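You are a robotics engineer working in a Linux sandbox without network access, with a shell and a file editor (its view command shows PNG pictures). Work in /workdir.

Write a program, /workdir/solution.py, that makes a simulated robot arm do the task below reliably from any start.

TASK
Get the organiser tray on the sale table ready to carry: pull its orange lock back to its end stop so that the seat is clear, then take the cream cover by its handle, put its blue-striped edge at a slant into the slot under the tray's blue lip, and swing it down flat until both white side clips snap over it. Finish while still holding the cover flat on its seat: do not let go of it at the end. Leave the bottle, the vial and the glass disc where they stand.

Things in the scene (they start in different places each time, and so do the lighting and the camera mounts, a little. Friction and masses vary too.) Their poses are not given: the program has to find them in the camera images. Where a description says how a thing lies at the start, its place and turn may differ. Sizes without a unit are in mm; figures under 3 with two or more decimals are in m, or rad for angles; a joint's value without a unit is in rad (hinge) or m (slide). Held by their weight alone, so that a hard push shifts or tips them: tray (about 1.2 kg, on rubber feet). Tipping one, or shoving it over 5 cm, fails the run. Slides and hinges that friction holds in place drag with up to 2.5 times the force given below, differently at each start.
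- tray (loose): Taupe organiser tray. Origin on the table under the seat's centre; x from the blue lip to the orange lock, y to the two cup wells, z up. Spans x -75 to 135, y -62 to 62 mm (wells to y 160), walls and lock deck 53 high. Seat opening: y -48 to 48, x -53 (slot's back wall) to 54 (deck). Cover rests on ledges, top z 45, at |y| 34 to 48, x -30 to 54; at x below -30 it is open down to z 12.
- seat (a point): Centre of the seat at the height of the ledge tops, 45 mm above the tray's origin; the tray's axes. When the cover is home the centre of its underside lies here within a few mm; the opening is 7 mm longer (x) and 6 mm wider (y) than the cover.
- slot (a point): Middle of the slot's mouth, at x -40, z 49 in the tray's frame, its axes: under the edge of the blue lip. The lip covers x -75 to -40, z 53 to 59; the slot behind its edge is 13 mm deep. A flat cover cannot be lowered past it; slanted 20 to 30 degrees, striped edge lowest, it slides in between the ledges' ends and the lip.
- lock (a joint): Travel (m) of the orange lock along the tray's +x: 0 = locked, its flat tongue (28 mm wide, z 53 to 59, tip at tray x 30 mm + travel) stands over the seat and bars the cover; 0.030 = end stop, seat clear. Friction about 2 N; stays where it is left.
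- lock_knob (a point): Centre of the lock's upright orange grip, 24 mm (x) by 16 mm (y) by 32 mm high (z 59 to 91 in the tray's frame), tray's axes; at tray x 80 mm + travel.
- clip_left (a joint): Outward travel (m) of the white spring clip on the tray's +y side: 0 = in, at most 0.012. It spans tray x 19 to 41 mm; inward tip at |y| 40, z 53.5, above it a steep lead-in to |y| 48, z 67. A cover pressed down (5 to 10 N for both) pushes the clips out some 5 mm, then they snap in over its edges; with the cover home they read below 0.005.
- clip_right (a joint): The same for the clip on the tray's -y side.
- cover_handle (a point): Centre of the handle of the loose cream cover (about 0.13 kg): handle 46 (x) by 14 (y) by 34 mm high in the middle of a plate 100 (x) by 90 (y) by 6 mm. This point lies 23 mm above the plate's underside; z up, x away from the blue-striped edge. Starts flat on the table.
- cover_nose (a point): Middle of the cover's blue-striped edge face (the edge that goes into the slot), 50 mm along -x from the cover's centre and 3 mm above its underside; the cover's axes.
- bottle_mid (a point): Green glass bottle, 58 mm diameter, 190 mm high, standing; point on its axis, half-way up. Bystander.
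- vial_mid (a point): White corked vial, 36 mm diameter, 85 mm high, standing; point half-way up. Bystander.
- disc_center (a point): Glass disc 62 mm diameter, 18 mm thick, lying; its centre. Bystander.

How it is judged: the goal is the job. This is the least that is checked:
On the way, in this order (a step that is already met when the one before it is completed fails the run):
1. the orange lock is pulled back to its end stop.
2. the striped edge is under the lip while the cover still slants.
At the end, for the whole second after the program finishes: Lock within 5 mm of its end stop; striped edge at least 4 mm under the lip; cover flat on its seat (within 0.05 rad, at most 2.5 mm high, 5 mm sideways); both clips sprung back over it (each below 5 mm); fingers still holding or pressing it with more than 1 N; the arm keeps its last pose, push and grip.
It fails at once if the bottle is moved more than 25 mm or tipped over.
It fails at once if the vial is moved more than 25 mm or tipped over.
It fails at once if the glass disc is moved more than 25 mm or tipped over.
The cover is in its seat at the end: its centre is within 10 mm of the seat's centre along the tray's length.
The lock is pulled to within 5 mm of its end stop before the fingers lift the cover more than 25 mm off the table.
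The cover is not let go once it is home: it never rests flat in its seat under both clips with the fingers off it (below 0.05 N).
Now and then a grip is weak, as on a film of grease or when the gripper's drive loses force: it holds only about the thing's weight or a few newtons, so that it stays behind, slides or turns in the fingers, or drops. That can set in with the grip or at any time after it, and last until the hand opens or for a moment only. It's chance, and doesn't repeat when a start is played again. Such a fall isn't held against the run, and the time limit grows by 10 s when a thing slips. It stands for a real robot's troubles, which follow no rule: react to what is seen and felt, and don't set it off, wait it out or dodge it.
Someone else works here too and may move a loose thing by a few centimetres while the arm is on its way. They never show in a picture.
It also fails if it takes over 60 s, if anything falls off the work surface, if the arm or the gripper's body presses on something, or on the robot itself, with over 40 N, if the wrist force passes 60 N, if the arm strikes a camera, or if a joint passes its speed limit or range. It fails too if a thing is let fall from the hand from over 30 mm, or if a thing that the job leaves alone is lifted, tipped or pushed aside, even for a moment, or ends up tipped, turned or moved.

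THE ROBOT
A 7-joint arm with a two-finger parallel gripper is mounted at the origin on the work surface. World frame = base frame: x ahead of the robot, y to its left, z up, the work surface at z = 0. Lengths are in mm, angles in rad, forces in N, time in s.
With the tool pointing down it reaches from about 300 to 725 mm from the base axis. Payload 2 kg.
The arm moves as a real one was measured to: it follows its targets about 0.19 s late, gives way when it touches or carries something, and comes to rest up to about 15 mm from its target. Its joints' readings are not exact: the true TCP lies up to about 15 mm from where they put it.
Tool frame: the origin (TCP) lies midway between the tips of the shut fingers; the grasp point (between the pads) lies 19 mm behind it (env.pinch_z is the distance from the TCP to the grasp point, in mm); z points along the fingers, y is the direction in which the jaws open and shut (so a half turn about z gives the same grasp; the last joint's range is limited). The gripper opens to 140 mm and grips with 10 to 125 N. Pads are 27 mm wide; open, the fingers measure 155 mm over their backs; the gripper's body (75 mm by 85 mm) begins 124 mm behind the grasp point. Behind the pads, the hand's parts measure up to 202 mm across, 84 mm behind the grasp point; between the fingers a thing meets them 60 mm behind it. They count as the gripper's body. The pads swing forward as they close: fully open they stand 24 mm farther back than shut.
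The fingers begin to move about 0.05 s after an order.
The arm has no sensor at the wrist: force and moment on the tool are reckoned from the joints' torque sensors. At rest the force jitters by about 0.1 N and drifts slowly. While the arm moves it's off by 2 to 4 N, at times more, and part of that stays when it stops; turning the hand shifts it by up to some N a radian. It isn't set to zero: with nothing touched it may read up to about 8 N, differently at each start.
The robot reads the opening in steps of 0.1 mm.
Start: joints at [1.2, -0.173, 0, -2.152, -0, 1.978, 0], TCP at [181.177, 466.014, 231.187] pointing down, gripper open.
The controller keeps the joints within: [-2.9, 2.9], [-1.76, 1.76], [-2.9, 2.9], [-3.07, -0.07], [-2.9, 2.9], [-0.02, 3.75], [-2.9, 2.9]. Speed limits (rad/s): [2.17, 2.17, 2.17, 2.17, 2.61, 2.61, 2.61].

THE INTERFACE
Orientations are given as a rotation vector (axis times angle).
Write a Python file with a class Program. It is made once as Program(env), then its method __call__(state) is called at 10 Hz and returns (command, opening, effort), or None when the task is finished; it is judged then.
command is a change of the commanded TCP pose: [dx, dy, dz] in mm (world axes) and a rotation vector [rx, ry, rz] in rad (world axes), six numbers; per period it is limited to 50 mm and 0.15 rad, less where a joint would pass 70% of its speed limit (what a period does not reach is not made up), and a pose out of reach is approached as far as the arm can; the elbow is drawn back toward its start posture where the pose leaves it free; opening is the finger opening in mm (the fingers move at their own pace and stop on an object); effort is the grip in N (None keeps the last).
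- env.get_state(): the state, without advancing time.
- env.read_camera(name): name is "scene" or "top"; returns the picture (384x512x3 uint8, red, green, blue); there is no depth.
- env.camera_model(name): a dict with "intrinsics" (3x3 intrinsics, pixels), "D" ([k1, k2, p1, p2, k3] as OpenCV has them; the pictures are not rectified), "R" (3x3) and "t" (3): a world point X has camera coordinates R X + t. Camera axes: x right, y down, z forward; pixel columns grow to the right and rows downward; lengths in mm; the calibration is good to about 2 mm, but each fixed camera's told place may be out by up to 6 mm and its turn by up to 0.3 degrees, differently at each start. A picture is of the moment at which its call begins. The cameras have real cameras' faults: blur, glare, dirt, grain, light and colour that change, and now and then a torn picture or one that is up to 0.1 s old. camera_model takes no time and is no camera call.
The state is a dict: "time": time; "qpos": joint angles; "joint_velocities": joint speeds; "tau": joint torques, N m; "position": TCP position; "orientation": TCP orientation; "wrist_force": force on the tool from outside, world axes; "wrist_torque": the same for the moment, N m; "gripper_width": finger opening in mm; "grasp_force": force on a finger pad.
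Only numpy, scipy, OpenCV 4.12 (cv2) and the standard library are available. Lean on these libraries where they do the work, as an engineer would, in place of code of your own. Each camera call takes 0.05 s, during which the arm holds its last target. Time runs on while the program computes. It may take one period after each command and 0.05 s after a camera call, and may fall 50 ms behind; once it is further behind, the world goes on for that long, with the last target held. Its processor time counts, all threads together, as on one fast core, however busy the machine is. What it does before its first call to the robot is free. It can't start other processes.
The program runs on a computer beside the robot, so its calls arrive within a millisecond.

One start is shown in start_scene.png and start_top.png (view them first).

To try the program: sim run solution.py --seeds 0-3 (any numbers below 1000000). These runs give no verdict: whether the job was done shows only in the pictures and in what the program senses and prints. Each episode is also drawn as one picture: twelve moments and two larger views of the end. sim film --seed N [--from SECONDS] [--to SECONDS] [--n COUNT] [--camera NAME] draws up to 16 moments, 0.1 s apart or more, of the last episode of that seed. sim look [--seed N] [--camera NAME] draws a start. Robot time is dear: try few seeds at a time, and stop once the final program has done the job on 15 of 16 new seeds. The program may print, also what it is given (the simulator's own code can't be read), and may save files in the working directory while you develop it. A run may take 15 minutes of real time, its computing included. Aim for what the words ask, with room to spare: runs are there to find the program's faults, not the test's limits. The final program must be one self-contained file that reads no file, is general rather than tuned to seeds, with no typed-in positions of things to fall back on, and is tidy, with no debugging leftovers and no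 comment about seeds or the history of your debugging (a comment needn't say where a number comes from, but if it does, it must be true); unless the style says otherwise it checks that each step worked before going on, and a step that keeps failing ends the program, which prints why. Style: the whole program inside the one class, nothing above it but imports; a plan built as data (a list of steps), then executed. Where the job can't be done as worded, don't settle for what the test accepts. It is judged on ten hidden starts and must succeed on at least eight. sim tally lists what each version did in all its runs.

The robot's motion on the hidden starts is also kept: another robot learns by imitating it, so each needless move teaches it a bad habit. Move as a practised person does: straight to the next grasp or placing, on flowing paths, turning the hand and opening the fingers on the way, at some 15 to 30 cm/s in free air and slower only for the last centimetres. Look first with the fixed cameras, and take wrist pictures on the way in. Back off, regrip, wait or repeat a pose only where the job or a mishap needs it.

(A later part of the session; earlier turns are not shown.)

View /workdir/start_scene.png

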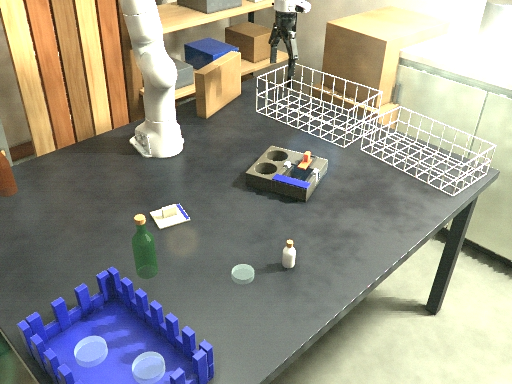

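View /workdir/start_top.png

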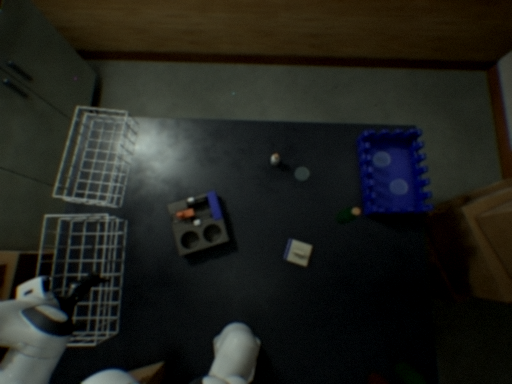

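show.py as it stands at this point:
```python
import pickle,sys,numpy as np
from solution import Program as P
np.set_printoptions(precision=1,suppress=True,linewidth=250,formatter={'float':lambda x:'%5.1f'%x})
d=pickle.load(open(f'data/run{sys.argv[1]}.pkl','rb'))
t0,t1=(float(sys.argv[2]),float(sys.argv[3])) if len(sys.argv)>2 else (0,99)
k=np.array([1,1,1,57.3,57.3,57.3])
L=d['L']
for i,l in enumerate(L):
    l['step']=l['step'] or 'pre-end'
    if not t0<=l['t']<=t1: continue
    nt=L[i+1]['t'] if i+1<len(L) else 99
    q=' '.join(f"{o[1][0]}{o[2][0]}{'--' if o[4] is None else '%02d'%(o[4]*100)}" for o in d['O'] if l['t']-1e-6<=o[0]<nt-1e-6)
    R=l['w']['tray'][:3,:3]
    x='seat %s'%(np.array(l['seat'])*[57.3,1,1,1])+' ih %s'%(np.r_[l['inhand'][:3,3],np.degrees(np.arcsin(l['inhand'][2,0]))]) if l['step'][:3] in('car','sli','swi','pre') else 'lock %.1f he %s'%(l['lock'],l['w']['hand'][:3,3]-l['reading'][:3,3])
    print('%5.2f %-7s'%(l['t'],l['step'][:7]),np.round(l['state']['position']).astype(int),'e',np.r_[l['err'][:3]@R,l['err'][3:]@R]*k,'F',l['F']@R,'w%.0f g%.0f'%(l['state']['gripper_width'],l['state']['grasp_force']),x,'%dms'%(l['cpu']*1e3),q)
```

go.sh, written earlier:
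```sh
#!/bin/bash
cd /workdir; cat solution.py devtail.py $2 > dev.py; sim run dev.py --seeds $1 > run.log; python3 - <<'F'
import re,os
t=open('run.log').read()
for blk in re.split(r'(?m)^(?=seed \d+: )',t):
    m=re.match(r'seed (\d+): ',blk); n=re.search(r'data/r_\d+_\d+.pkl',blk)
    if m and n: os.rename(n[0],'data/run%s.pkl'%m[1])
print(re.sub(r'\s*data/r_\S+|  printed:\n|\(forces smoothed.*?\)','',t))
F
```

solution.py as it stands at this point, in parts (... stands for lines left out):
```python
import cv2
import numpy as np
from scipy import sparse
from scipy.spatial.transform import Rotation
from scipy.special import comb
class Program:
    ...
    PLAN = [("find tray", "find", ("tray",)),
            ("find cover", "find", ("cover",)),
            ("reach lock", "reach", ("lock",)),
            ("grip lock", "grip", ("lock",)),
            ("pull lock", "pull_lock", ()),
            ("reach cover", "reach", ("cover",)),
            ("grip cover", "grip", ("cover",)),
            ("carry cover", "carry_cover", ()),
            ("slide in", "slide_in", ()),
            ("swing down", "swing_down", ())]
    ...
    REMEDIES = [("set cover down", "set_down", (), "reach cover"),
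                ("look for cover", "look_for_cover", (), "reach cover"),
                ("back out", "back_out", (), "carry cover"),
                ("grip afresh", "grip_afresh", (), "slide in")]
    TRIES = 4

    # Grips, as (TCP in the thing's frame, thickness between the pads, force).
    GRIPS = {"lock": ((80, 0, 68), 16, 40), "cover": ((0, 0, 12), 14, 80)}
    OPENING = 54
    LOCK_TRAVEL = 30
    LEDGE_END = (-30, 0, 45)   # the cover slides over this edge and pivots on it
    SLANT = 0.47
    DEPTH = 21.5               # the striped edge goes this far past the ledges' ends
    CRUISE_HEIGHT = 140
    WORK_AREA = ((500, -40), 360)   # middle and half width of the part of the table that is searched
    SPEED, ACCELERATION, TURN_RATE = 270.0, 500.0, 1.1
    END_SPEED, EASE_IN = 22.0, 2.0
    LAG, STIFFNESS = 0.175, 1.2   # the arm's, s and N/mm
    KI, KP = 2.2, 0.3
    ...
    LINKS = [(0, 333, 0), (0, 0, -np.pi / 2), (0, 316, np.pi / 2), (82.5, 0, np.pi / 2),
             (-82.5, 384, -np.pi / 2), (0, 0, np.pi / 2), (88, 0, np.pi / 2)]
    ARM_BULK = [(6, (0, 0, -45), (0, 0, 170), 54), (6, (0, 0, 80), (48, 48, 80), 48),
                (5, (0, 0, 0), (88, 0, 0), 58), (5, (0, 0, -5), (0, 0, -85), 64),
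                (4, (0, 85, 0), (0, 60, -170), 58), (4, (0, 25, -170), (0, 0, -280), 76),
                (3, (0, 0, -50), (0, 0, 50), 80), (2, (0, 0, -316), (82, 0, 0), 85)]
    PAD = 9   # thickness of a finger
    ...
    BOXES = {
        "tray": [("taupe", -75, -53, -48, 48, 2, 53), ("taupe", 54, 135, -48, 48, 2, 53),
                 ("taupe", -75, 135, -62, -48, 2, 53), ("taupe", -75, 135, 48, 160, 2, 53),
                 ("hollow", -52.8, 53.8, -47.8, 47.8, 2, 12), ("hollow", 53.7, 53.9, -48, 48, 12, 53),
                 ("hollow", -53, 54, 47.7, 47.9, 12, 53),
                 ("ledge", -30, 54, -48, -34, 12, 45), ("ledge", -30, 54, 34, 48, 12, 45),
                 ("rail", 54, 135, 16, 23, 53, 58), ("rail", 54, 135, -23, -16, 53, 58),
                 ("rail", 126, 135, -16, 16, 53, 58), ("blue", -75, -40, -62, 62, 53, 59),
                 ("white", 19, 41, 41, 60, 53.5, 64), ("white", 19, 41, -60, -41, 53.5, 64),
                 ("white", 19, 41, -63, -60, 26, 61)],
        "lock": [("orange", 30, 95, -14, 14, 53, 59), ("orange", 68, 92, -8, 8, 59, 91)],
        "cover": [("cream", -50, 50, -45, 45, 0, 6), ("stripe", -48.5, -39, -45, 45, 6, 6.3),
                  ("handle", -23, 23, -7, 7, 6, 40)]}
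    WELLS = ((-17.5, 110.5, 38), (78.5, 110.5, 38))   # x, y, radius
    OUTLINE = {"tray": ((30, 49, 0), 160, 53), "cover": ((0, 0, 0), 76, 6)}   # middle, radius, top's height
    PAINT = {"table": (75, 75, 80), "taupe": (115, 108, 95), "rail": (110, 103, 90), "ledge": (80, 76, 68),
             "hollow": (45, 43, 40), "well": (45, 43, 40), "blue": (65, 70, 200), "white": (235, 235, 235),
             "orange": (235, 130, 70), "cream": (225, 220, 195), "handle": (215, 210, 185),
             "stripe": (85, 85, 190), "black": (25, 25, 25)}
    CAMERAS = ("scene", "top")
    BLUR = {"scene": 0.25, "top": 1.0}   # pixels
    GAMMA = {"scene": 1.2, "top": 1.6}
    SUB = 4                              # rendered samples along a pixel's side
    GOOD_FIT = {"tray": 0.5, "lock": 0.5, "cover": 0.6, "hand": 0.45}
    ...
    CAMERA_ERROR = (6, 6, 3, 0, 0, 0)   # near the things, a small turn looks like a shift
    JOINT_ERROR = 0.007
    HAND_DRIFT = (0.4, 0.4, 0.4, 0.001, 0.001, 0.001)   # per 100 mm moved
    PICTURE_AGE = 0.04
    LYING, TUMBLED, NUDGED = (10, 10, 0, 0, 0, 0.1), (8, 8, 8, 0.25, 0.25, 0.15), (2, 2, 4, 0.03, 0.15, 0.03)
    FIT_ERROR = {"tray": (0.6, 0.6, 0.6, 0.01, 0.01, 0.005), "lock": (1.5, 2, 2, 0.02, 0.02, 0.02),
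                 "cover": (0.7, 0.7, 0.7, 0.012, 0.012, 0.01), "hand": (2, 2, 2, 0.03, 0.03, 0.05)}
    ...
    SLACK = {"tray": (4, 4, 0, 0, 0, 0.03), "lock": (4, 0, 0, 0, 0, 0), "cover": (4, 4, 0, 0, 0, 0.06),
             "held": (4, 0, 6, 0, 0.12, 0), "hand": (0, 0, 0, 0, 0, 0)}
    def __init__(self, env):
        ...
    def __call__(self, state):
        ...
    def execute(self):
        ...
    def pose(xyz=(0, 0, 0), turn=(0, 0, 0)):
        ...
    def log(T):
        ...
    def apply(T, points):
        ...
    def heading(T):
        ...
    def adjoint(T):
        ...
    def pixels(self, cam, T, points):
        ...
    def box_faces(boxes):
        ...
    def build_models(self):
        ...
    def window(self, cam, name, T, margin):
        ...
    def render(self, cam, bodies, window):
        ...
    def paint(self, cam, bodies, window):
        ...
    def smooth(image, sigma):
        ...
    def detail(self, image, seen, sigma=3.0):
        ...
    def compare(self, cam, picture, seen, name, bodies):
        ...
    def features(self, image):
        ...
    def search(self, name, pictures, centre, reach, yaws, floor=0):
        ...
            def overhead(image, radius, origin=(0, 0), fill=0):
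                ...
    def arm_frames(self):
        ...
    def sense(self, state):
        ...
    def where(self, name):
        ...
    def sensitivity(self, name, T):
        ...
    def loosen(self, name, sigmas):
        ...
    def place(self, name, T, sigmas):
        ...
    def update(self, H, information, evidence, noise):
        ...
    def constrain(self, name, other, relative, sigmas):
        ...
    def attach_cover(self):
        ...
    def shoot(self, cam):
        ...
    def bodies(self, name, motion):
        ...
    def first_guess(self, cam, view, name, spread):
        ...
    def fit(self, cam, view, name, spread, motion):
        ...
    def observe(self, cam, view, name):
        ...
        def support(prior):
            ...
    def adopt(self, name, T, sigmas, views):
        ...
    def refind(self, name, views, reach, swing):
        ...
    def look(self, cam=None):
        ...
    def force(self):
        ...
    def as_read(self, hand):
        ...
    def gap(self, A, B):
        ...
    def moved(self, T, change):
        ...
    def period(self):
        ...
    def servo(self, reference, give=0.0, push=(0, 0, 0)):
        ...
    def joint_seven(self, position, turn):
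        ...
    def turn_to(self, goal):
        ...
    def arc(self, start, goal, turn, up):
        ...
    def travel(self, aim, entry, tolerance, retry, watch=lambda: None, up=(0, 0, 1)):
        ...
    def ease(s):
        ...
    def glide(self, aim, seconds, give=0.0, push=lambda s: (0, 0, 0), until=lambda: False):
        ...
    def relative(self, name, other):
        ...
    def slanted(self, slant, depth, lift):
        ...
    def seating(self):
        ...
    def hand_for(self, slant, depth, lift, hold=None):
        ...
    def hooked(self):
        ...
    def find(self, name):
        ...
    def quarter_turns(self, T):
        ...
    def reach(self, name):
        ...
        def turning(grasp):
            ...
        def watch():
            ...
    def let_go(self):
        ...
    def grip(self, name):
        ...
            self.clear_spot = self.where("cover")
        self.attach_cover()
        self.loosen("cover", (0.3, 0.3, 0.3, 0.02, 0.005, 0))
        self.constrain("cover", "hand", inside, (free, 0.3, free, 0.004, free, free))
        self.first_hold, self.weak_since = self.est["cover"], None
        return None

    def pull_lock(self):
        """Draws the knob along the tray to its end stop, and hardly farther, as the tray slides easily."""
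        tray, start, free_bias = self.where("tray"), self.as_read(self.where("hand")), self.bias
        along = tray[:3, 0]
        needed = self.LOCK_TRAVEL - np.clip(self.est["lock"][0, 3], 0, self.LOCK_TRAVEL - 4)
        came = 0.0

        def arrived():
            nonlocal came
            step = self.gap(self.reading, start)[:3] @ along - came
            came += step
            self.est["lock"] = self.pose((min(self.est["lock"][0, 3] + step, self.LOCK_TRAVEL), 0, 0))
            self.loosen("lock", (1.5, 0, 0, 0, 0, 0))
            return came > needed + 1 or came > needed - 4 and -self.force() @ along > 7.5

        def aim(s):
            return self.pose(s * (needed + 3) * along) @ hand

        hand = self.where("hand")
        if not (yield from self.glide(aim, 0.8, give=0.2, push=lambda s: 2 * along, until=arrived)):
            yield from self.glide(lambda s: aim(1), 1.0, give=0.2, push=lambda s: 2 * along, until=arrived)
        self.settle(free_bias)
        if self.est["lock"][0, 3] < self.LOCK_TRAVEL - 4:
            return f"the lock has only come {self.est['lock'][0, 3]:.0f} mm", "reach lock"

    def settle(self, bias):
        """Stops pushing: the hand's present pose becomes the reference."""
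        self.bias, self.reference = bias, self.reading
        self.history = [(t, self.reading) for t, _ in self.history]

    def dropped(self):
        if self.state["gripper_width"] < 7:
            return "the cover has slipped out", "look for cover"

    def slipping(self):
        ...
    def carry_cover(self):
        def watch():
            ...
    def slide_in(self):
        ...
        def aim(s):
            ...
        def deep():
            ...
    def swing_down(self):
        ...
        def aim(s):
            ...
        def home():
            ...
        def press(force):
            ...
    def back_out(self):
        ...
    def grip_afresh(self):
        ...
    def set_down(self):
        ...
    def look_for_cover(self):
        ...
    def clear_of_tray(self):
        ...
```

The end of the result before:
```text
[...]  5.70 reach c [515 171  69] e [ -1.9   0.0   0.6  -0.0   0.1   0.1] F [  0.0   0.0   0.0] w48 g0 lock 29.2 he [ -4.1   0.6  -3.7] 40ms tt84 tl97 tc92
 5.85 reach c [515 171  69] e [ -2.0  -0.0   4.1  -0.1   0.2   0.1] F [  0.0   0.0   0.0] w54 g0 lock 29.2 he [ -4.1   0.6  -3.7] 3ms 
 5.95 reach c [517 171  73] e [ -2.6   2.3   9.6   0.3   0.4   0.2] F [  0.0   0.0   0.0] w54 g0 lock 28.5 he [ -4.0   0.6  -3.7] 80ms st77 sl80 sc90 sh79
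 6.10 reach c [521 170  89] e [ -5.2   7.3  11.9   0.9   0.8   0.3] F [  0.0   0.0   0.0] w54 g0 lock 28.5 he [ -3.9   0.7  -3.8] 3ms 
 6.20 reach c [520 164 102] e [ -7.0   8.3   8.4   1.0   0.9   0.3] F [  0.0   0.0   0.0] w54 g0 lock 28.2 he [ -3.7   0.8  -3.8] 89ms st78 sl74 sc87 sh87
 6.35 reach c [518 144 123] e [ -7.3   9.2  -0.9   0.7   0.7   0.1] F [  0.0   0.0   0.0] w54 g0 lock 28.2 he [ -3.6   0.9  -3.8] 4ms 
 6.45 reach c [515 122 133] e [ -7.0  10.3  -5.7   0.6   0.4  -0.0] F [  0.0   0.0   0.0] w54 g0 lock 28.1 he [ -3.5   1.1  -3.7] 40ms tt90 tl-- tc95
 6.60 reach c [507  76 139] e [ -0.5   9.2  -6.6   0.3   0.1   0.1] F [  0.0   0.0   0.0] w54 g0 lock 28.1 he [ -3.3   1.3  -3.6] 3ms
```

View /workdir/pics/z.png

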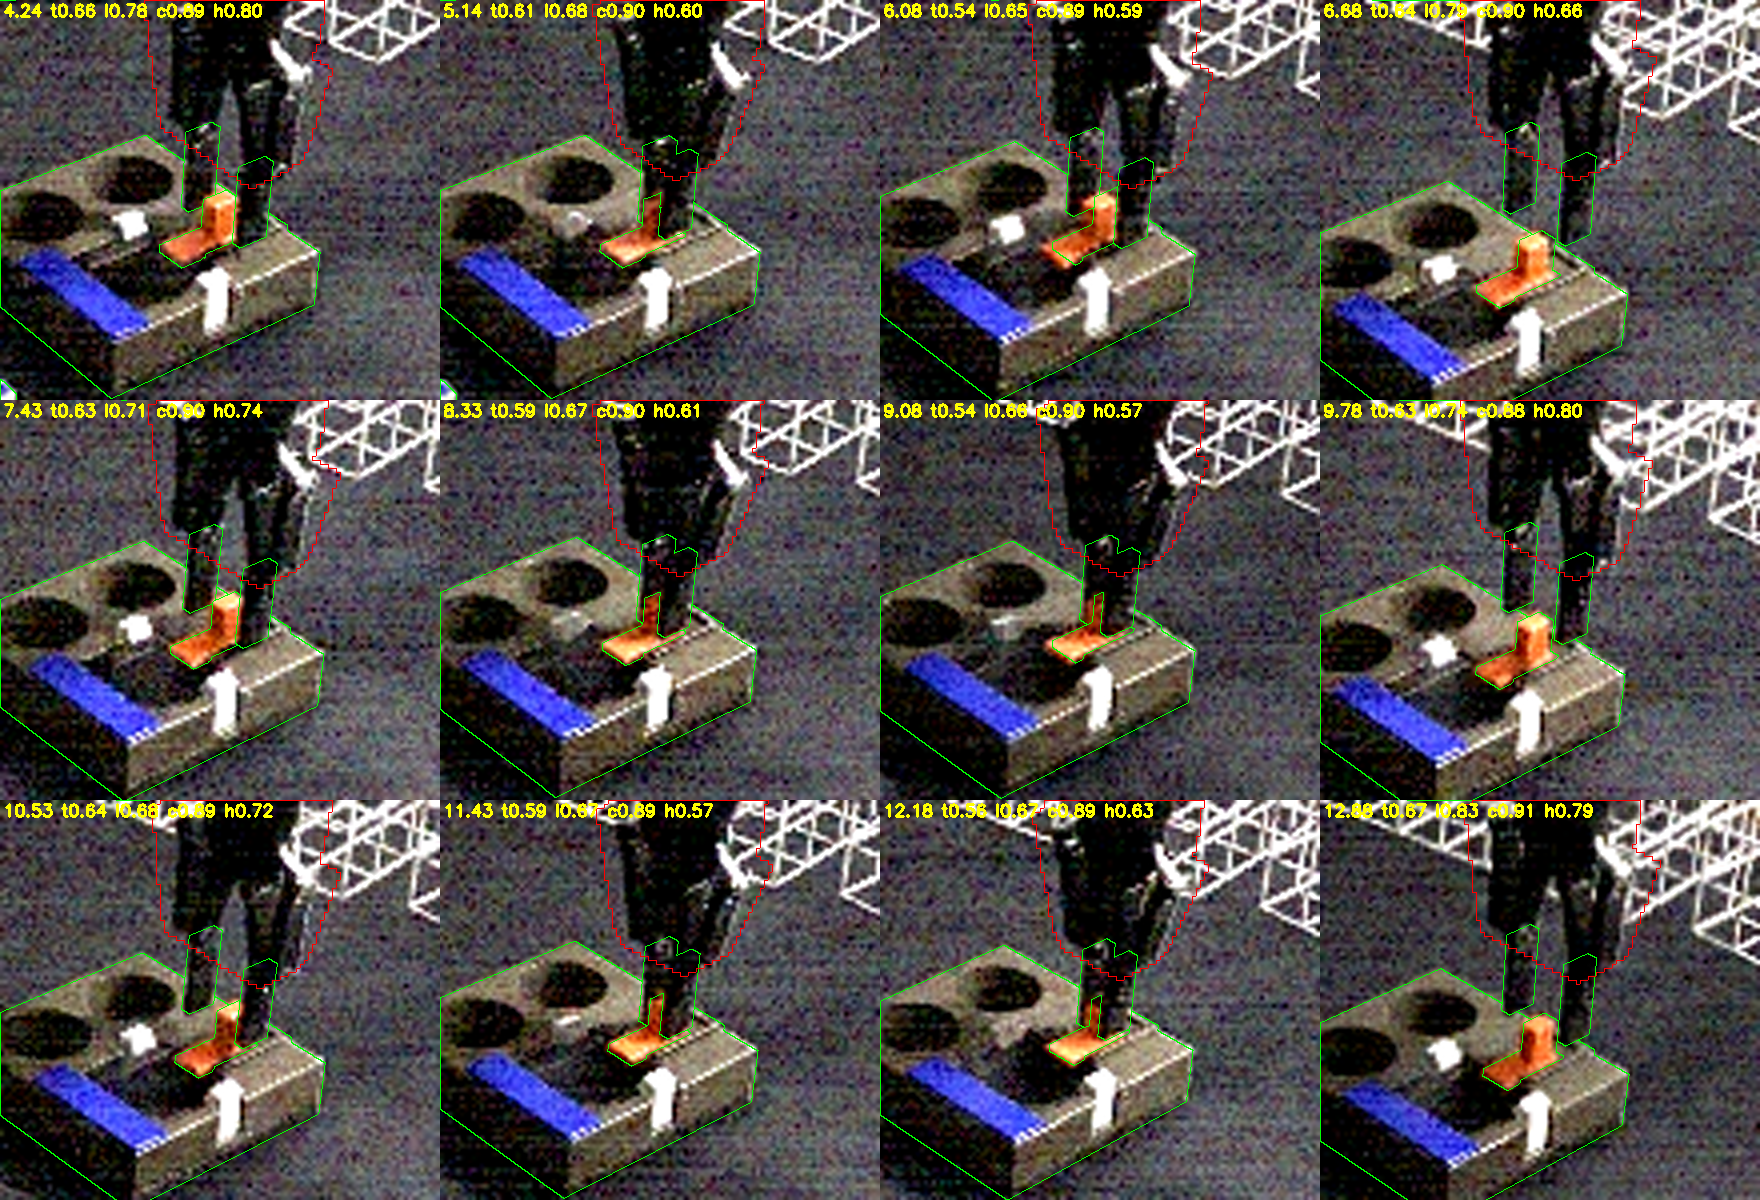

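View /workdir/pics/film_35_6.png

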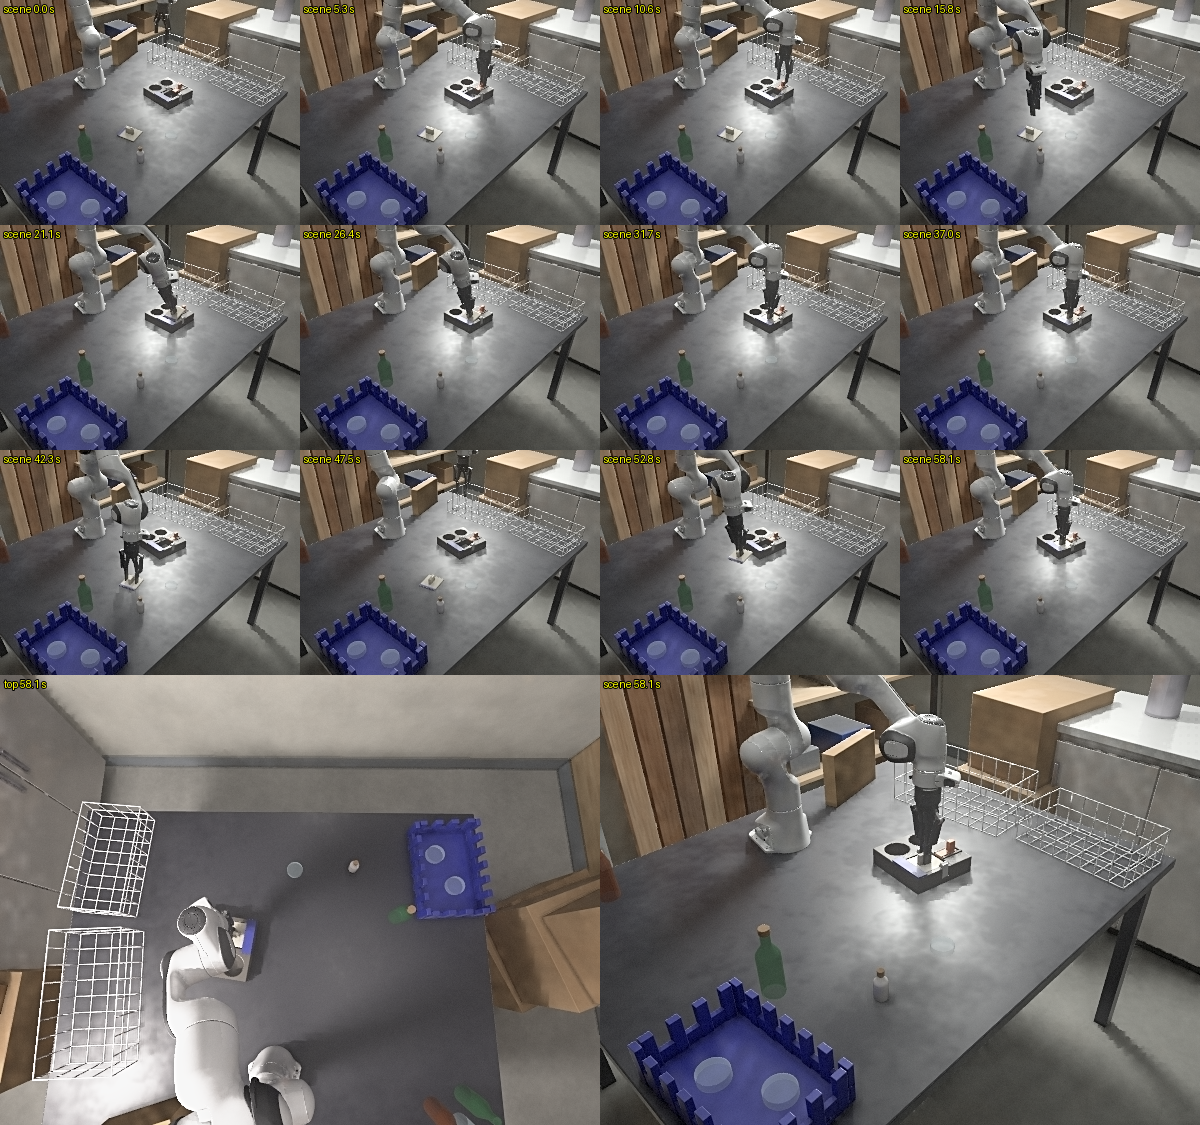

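```bash
cd /workdir; python3 - <<'E'
s=open('solution.py').read()
def rep(a,b,n=1):
    global s
    assert s.count(a)>=1,a
    s=s.replace(a,b)
def cut(a,b,new):
    global s
    i=s.index(a); j=s.index(b,i) if b else len(s); s=s[:i]+new+s[j:]
rep("16, 40), \"cover\"","16, 70), \"cover\"")
cut("    def pull_lock(","    def settle(",'''    def pull_lock(self):
        """Draws the knob to its end stop, bearing down on it so that the tray does not slide along."""
        def arrived():
            nonlocal came
            step = self.gap(self.reading, start)[:3] @ along - came
            came += step
            self.est["lock"] = self.pose((min(self.est["lock"][0, 3] + step, self.LOCK_TRAVEL), 0, 0))
            self.loosen("lock", (1.5, 0, 0, 0, 0, 0))
            self.loosen("tray", (0.7, 0.4, 0, 0, 0, 0.004))
            return came > needed + 2.5 or came > needed - 4 and -self.force() @ along > 8

        def aim(s):
            return self.pose(s * (needed + 4) * along) @ hand

        def push(s):
            return 2 * along - (0, 0, 20 * min(1, 0.6 + 3 * s))

        hand, start, along, free_bias = self.where("hand"), self.reading, self.where("tray")[:3, 0], self.bias
        needed, came = self.LOCK_TRAVEL - np.clip(self.est["lock"][0, 3], 0, self.LOCK_TRAVEL - 4), 0.0
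        if not (yield from self.glide(aim, 0.9, 0.2, push, arrived)):
            yield from self.glide(lambda s: aim(1), 0.6, 0.2, lambda s: push(1), arrived)
        self.settle(free_bias)
        for _ in range(2):   # the push fades before the fingers open
            self.look()
            yield self.servo(self.reference)
        if self.est["lock"][0, 3] < self.LOCK_TRAVEL - 4:
            return f"the lock has only come {self.est['lock'][0, 3]:.0f} mm", "reach lock"

''')
open('solution.py','w').write(s)
E
python3 show.py 3 8.5 17 | cut -c1-30,74-230; ./go.sh 4-6; python3 summ.py 4 5 6
```

```text
 8.60 grip co [ 439 -154   19][  0.2   0.1  -0.6] w54 g0 lock 27.0 he [ -3.1   2.2  -3.1] 58ms st76 sl71 sc92 sh91
 8.75 grip co [ 439 -154   17][  0.5   0.3  -0.5] w44 g0 lock 27.0 he [ -3.1   2.2  -3.1] 2ms 
 8.85 grip co [ 439 -153   16][  0.4   0.2  -0.5] w19 g0 lock 27.0 he [ -3.1   2.2  -3.1] 2ms 
 8.95 grip co [ 441 -153   17][  0.8   0.4  -1.6] w11 g79 lock 27.0 he [ -3.1   2.2  -3.2] 2ms 
 9.05 carry c [ 440 -153   17][  0.0   0.0   0.0] w11 g80 seat [  0.0 -139.9 -44.8 -69.8] ih [  0.2   0.0  13.6   0.1] 79ms st81 sl77 sc88 sh83
 9.20 carry c [ 441 -153   17][  0.0   0.0   0.0] w11 g80 seat [ -0.0 -140.0 -44.7 -69.5] ih [  0.2   0.0  13.6   0.1] 3ms 
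 9.30 carry c [ 441 -153   17][  0.0   0.0   0.0] w11 g79 seat [ -0.1 -140.2 -44.4 -69.1] ih [  0.2   0.0  13.6   0.1] 38ms tt90 tl87 tc--
 9.45 carry c [ 444 -153   21][  0.0   0.0   0.0] w11 g79 seat [ -0.1 -140.0 -39.9 -66.6] ih [  0.2   0.0  13.6   0.1] 4ms 
 9.55 carry c [ 444 -152   31][  0.0   0.0   0.0] w11 g79 seat [ -0.3 -138.3 -30.0 -66.4] ih [  0.4   0.0  13.6   0.1] 65ms st77 sl72 sc87 sh49
 9.70 carry c [ 448 -148   62][  0.0   0.0   0.0] w11 g79 seat [ -0.9 -136.1   2.9 -55.4] ih [  0.4   0.0  13.6   0.1] 3ms 
 9.80 carry c [ 449 -144   83][  0.0   0.0   0.0] w11 g79 seat [ -1.5 -134.8  26.2 -41.8] ih [  0.5   0.0  13.5   0.1] 62ms st78 sl72 sc83 sh70
 9.95 carry c [ 449 -139  111][  0.0   0.0   0.0] w11 g79 seat [ -2.2 -132.0  55.7 -18.7] ih [  0.5   0.0  13.5   0.1] 3ms 
10.05 carry c [ 448 -135  121][  0.0   0.0   0.0] w11 g79 seat [ -2.4 -129.1  66.4  -3.6] ih [  0.5   0.0  13.5   0.1] 34ms tt91 tl86 tc--
10.20 carry c [ 448 -124  126][  0.0   0.0   0.0] w11 g79 seat [ -3.1 -116.9  74.3  19.3] ih [  0.5   0.0  13.5   0.1] 4ms 
10.30 carry c [ 449 -116  128][  0.0   0.0   0.0] w11 g79 seat [ -3.5 -105.2  77.9  30.7] ih [  0.4   0.0  13.3   0.0] 55ms st79 sl73 sc78 sh65
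10.45 carry c [ 454 -102  131][  0.0   0.0   0.0] w11 g79 seat [ -3.8 -83.3  83.7  47.2] ih [  0.4   0.0  13.3   0.0] 4ms 
10.55 carry c [458 -94 133] e 0.0   0.0   0.0] w11 g79 seat [ -3.7 -68.7  87.2  55.0] ih [  0.3   0.0  13.1   0.0] 60ms st79 sl72 sc82 sh56
10.70 carry c [465 -83 137] e 0.0   0.0   0.0] w11 g79 seat [ -2.9 -45.5  92.0  63.2] ih [  0.3   0.0  13.1   0.0] 4ms 
10.80 carry c [469 -75 139] e 0.0   0.0   0.0] w11 g79 seat [ -2.1 -31.2  94.2  65.3] ih [  0.3   0.0  13.1   0.0] 28ms tt90 tl85 tc--
10.95 carry c [475 -63 142] e 0.0   0.0   0.0] w11 g79 seat [ -0.4 -12.1  96.3  63.4] ih [  0.3   0.0  13.1   0.0] 3ms 
11.05 carry c [478 -55 143] e 0.0   0.0   0.0] w11 g79 seat [  0.9  -1.8  96.8  58.6] ih [ -0.0   0.0  12.8   0.1] 67ms st76 sl72 sc78 sh46
11.20 carry c [483 -42 145] e 0.0   0.0   0.0] w11 g79 seat [  3.3  10.6  96.6  49.6] ih [ -0.0   0.0  12.8   0.1] 3ms 
11.30 carry c [486 -33 145] e 0.0   0.0   0.0] w11 g79 seat [  5.1  15.9  96.0  42.4] ih [ -0.3   0.0  12.5   0.0] 68ms st76 sl76 sc76 sh50
11.45 carry c [490 -21 147] e 0.0   0.0   0.0] w11 g79 seat [  8.1  21.2  94.2  31.5] ih [ -0.3   0.0  12.5   0.0] 5ms 
11.55 carry c [493 -13 147] e 0.0   0.0   0.0] w11 g79 seat [ 10.2  22.6  92.6  24.7] ih [ -0.3   0.0  12.5   0.0] 38ms tt83 tl73 tc--
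11.70 carry c [498  -1 147] e 0.0   0.0   0.0] w14 g11 seat [ 13.5  21.5  88.9  14.6] ih [ -0.3   0.0  12.5   0.0] 3ms 
11.80 carry c [501   7 147] e 0.0   0.0   0.0] w10 g83 seat [ 13.8  23.6  84.0   9.0] ih [  1.4  -0.0  15.5   1.9] 82ms st77 sl75 sc74 sh53
11.95 carry c [506  20 146] e 0.0   0.0   0.0] w10 g84 seat [ 17.0  17.0  78.2   2.2] ih [  1.5  -0.0  15.6   2.0] 59ms st78 sl75 sc74 sh50
12.10 carry c [509  32 145] e 0.0   0.0   0.0] w10 g84 seat [ 20.5   5.9  71.9  -2.0] ih [  1.5  -0.0  15.6   2.0] 38ms tt83 tl74 tc--
12.25 carry c [514  42 143] e 0.0   0.0   0.0] w10 g84 seat [ 23.4  -3.1  64.2  -2.6] ih [  0.9  -0.0  16.1   2.0] 75ms st81 sl77 sc81 sh70
12.40 carry c [517  50 138] e 0.0   0.0   0.0] w10 g84 seat [ 25.4  -9.7  55.2  -0.7] ih [  0.2  -0.0  16.7   1.9] 63ms st80 sl79 sc82 sh74
12.55 carry c [519  57 133] e 0.0   0.0   0.0] w10 g84 seat [ 26.7 -14.2  46.2   2.5] ih [  0.2  -0.0  16.7   1.9] 38ms tt83 tl74 tc--
12.70 carry c [518  62 126] e 0.0   0.0   0.0] w10 g84 seat [ 27.5 -16.9  36.0   6.2] ih [ -0.4  -0.0  17.1   1.9] 81ms st81 sl81 sc84 sh80
12.85 carry c [517  66 117] e 0.0   0.0   0.0] w10 g84 seat [ 27.9 -16.7  26.1   8.0] ih [ -0.5  -0.0  17.1   1.8] 72ms st83 sl84 sc85 sh75
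13.00 carry c [520  67 109] e 0.0   0.0   0.0] w10 g84 seat [ 27.7 -12.8  18.8   5.1] ih [ -0.5  -0.0  17.1   1.8] 40ms tt82 tl71 tc--
13.15 carry c [524  66 102] e 0.1  -0.2  -0.0] w10 g84 seat [ 27.3  -8.8  13.9   1.1] ih [ -0.8  -0.0  17.3   1.9] 62ms st80 sl86 sc84 sh76
13.30 carry c [526  66 100] e 0.0   0.0   0.3] w10 g84 seat [ 27.0  -7.3  12.1  -1.6] ih [ -0.9  -0.0  17.3   1.9] 72ms st81 sl83 sc81 sh81
13.45 carry c [527  66  98] e 0.1  -0.3   0.6] w10 g84 seat [ 26.9  -6.3  10.2  -2.8] ih [ -0.9  -0.0  17.3   1.9] 40ms tt81 tl73 tc--
13.60 slide i [525  66  94] e 0.0  -1.0  -0.2] w10 g84 seat [ 26.9  -4.6   6.6  -1.5] ih [ -1.0  -0.0  17.4   2.0] 76ms st78 sl82 sc81 sh80
13.75 slide i [524  66  91] e 0.1  -0.7   0.5] w10 g84 seat [ 26.8  -3.3   4.0   0.1] ih [ -1.0  -0.0  17.5   2.0] 63ms st80 sl83 sc80 sh76
13.90 slide i [523  64  89] e 0.7  -0.9   0.7] w10 g84 seat [ 26.8  -1.4   3.1   0.4] ih [ -1.0  -0.0  17.5   2.0] 37ms tt83 tl73 tc--
14.05 slide i [523  60  87] e 1.2  -0.6   0.9] w10 g84 seat [ 26.7   3.3   2.8   0.6] ih [ -1.0  -0.0  17.4   2.1] 61ms st79 sl83 sc82 sh78
14.20 slide i [523  54  83] e 1.1  -0.9   0.7] w10 g84 seat [ 26.8  10.5   2.5   1.5] ih [ -0.9  -0.0  17.2   2.0] 59ms st76 sl80 sc77 sh76
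14.35 slide i [522  48  79] e 0.5  -1.0   0.2] w10 g84 seat [ 26.9  17.5   1.5   2.9] ih [ -0.9  -0.0  17.2   2.0] 37ms tt83 tl78 tc--
14.50 swing d [522  45  76] e 1.6  -0.3   0.9] w10 g84 seat [ 27.0  21.0   0.4   3.2] ih [ -1.0  -0.0  17.4   2.0] 54ms st75 sl74 sc77 sh76
14.65 swing d [523  46  76] e 0.5   0.4   0.1] w10 g84 seat [ 27.0  21.1  -0.2   2.0] ih [ -1.0  -0.0  17.6   2.1] 59ms st75 sl74 sc77 sh78
14.80 swing d [527  46  76] e 0.0   2.5   1.8] w10 g84 seat [ 26.6  21.0  -0.0  -1.9] ih [ -1.0  -0.0  17.6   2.1] 38ms tt84 tl78 tc--
14.95 swing d [527  47  75] e 0.5   3.6   3.1] w10 g84 seat [ 24.6  21.6  -0.9  -1.9] ih [ -1.0  -0.0  17.7   2.1] 52ms st75 sl71 sc76 sh77
15.10 swing d [527  49  74] e 0.9   3.8   4.3] w10 g84 seat [ 20.4  21.4  -0.4  -2.0] ih [ -1.1  -0.0  17.7   2.1] 58ms st77 sl73 sc79 sh74
15.25 swing d [528  52  72] e 0.9   2.4   5.6] w10 g84 seat [ 14.5  21.3   0.0  -2.3] ih [ -1.1  -0.0  17.7   2.1] 25ms tt-- tl-- tc--
15.40 swing d [528  55  70] e 0.9   1.0   6.1] w10 g84 seat [  8.5  21.6  -0.3  -2.3] ih [ -1.1  -0.0  18.0   2.1] 66ms st74 sl74 sc72 sh70
15.55 swing d [528  56  68] e 0.5   0.9   7.5] w10 g84 seat [  3.7  21.6  -0.8  -2.3] ih [ -1.1  -0.0  18.2   2.1] 63ms st73 sl75 sc74 sh74
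15.70 swing d [528  58  66] e 1.2   0.7  12.9] w10 g85 seat [  0.7  21.7  -0.8  -2.5] ih [ -1.1  -0.0  18.2   2.1] 29ms tt86 tl-- tc--
15.85 swing d [528  57  66] e 0.6  -0.7  10.7] w10 g85 seat [ -0.0  22.1  -0.3  -2.4] ih [ -1.0  -0.0  18.3   2.1] 68ms st76 sl70 sc74 sh73
16.00 swing d [528  57  66] e 0.5  -0.8  10.8] w10 g85 seat [  0.0  22.0  -0.2  -2.3] ih [ -1.0  -0.0  18.3   2.1] 70ms st76 sl70 sc73 sh73
16.15 pre-end [528  57  66] e 0.5  -1.1  11.2] w10 g85 seat [  0.0  22.0  -0.2  -2.3] ih [ -1.0  -0.0  18.3   2.1] 0ms 
seed 4: ran (21.83 s, 0.68 s of it while the program computed)
  peaks : {'wrist_N': 16.35, 'joint_speed': 0.53}
    6.3 s, pull lock: the lock has only come 23 mm
    Done after 20.4 s: the cover is home and held.
seed 5: ran (18.82 s, 0.67 s of it while the program computed)
  peaks : {'wrist_N': 15.46, 'joint_speed': 0.47}
    Done after 17.3 s: the cover is home and held.
seed 6: ran (38.22 s, 1.07 s of it while the program computed)
  peaks : {'wrist_N': 31.58, 'joint_speed': 0.53}
    17.6 s, swing down: the cover does not lie flat
    25.3 s, swing down: the cover does not lie flat
    32.1 s, swing down: the cover does not lie flat
    Done after 36.6 s: the cover is home and held.
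seed 4 drawn, picture: /workdir/pics/film_38_4.png
seed 5 drawn, picture: /workdir/pics/film_38_5.png
seed 6 drawn, picture: /workdir/pics/film_38_6.png
3 run

== 4 griploc@3.8 pullloc@4.2 reachlo@6.3 griploc@8.1 pullloc@8.5 reachco@10.5 gripcov@13.7 carryco@14.2 slidein@17.7 swingdo@18.6 END@20.4
  knob [ 1.5 -3.  -0.4] -> [ 3.6 -0.2 -2.6] he [-3.8  0.3 -1.6] lock 6.2 end 22.7 later 28.3 tray moved 0.7 maxF 13.7
  knob [ 0.  -1.5 -0.2] -> [ 0.5 -0.5 -0.8] he [-4.6 -0.5 -3.4] lock 28.2 end 27.0 later 28.7 tray moved 4.8 maxF 15.0
  inhand [-2.   0.  11.4] he [-5.8  5.2 -3.3]
   slide in seat [27.1 -3.5  4.8 -0.1] F [ 1.1 -0.6 -0.2] ih [-1.1  0.1 11.6] -0.4 lock 29.4
   swing down seat [27.  20.6  0.7 -1.3] F [-0.  -0.6 -0.8] ih [-1.1  0.1 11.9] -0.5 lock 29.6
   None seat [ 0.1 23.9  0.6 -3.1] F [-2.   2.5 16.5] ih [-1.   0.1 12.3] -0.5 lock 29.8
   slide maxF [1.3 1.3 0.5] tray moved 3.3 q7 1.9 1.9 minq {'tray': 0.77, 'lock': 0.68, 'cover': 0.81, 'hand': 0.52}
== 5 griploc@4.2 pullloc@4.7 reachco@6.8 gripcov@9.9 carryco@10.4 slidein@14.8 swingdo@15.7 END@17.3
  knob [ 4.   0.7 -2.3] -> [ 2.5  0.1 -0.9] he [-5.1  4.  -2.4] lock 2.3 end 30.2 later 29.4 tray moved 1.9 maxF 14.8
  inhand [-1.9 -0.  11.8] he [-3.4  5.8 -3. ]
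   slide in seat [26.8 -4.3  4.8 -0.6] F [-0.3  0.8  0.3] ih [-2.  -0.  11.4] -0.4 lock 29.7
   swing down seat [27.2 19.6  2.4  2.1] F [0.5 0.7 0.5] ih [-2.  -0.1 11.7] -0.4 lock 29.8
   None seat [ 0.1 22.5  0.4 -0.5] F [ 2.1  2.8 14.5] ih [-2.4 -0.1 12. ] -0.4 lock 29.8
   slide maxF [0.6 1.7 1.2] tray moved 0.4 q7 3.5 1.8 minq {'tray': 0.62, 'lock': 0.55, 'cover': 0.72, 'hand': 0.42}
== 6 griploc@3.7 pullloc@4.1 reachco@5.5 gripcov@9.2 carryco@9.7 slidein@13.4 swingdo@14.3 carryco@17.6 slidein@20.9 swingdo@21.8 backout@25.3 slidein@27.0 swingdo@28.6 backout@32.1 slidein@33.7 swingdo@34.9 END@36.6
  knob [ 1.4 -0.8 -1. ] -> [ 2.3 -0.1 -1.7] he [-6.4  1.4 -3.2] lock 2.4 end 29.6 later 30.5 tray moved 0.1 maxF 17.1
  inhand [-2.9  0.  10.9] he [-3.1  6.8 -3.6]
   slide in seat [27.3 -4.3  5.9 -0.9] F [-0.5 -0.7 -1.8] ih [-1.  -0.   8.2] -1.9 lock 31.1
   swing down seat [28.  20.4 -2.3 -0.7] F [ 0.5 -0.4 -1.8] ih [-0.7 -0.   9.5] -2.9 lock 31.1
  inhand [-4.9  0.1  8.5] he [-6.2  1.3 -2.4]
   slide in seat [27.5 -3.5  5.9  3.6] F [-1.6  0.8 -0.1] ih [-0.8  0.1  7.2] -2.9 lock 32.1
   swing down seat [27.  21.1  0.9 -0.8] F [1.3 1.5 0.3] ih [-0.9  0.1  7.3] -3.3 lock 32.2
   slide in seat [24.3 13.8  3.  -0.2] F [-3.  -0.9 -7.6] ih [0.4 0.1 7.7] -6.4 lock 32.4
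   swing down seat [25.7 23.4 -1.8  1.3] F [4.  0.6 1.5] ih [0.3 0.1 8. ] -5.4 lock 32.6
   slide in seat [26.   6.3  5.   0.2] F [-3.4 -1.5 -3.8] ih [1.1 0.1 9.4] -6.6 lock 32.5
   swing down seat [26.9 20.2  2.5  0.7] F [-0.5 -0.8 -0.6] ih [1.2 0.1 9.2] -6.3 lock 32.5
   None seat [ 0.4 24.3  2.3 -3.2] F [-4.6  5.9 16.2] ih [0.9 0.1 9.1] -6.5 lock 32.4
   slide maxF [5.8 2.2 7.6] tray moved 154.5 q7 1.9 1.9 minq {'tray': 0.69, 'lock': 0.57, 'cover': 0.63, 'hand': 0.58}
```

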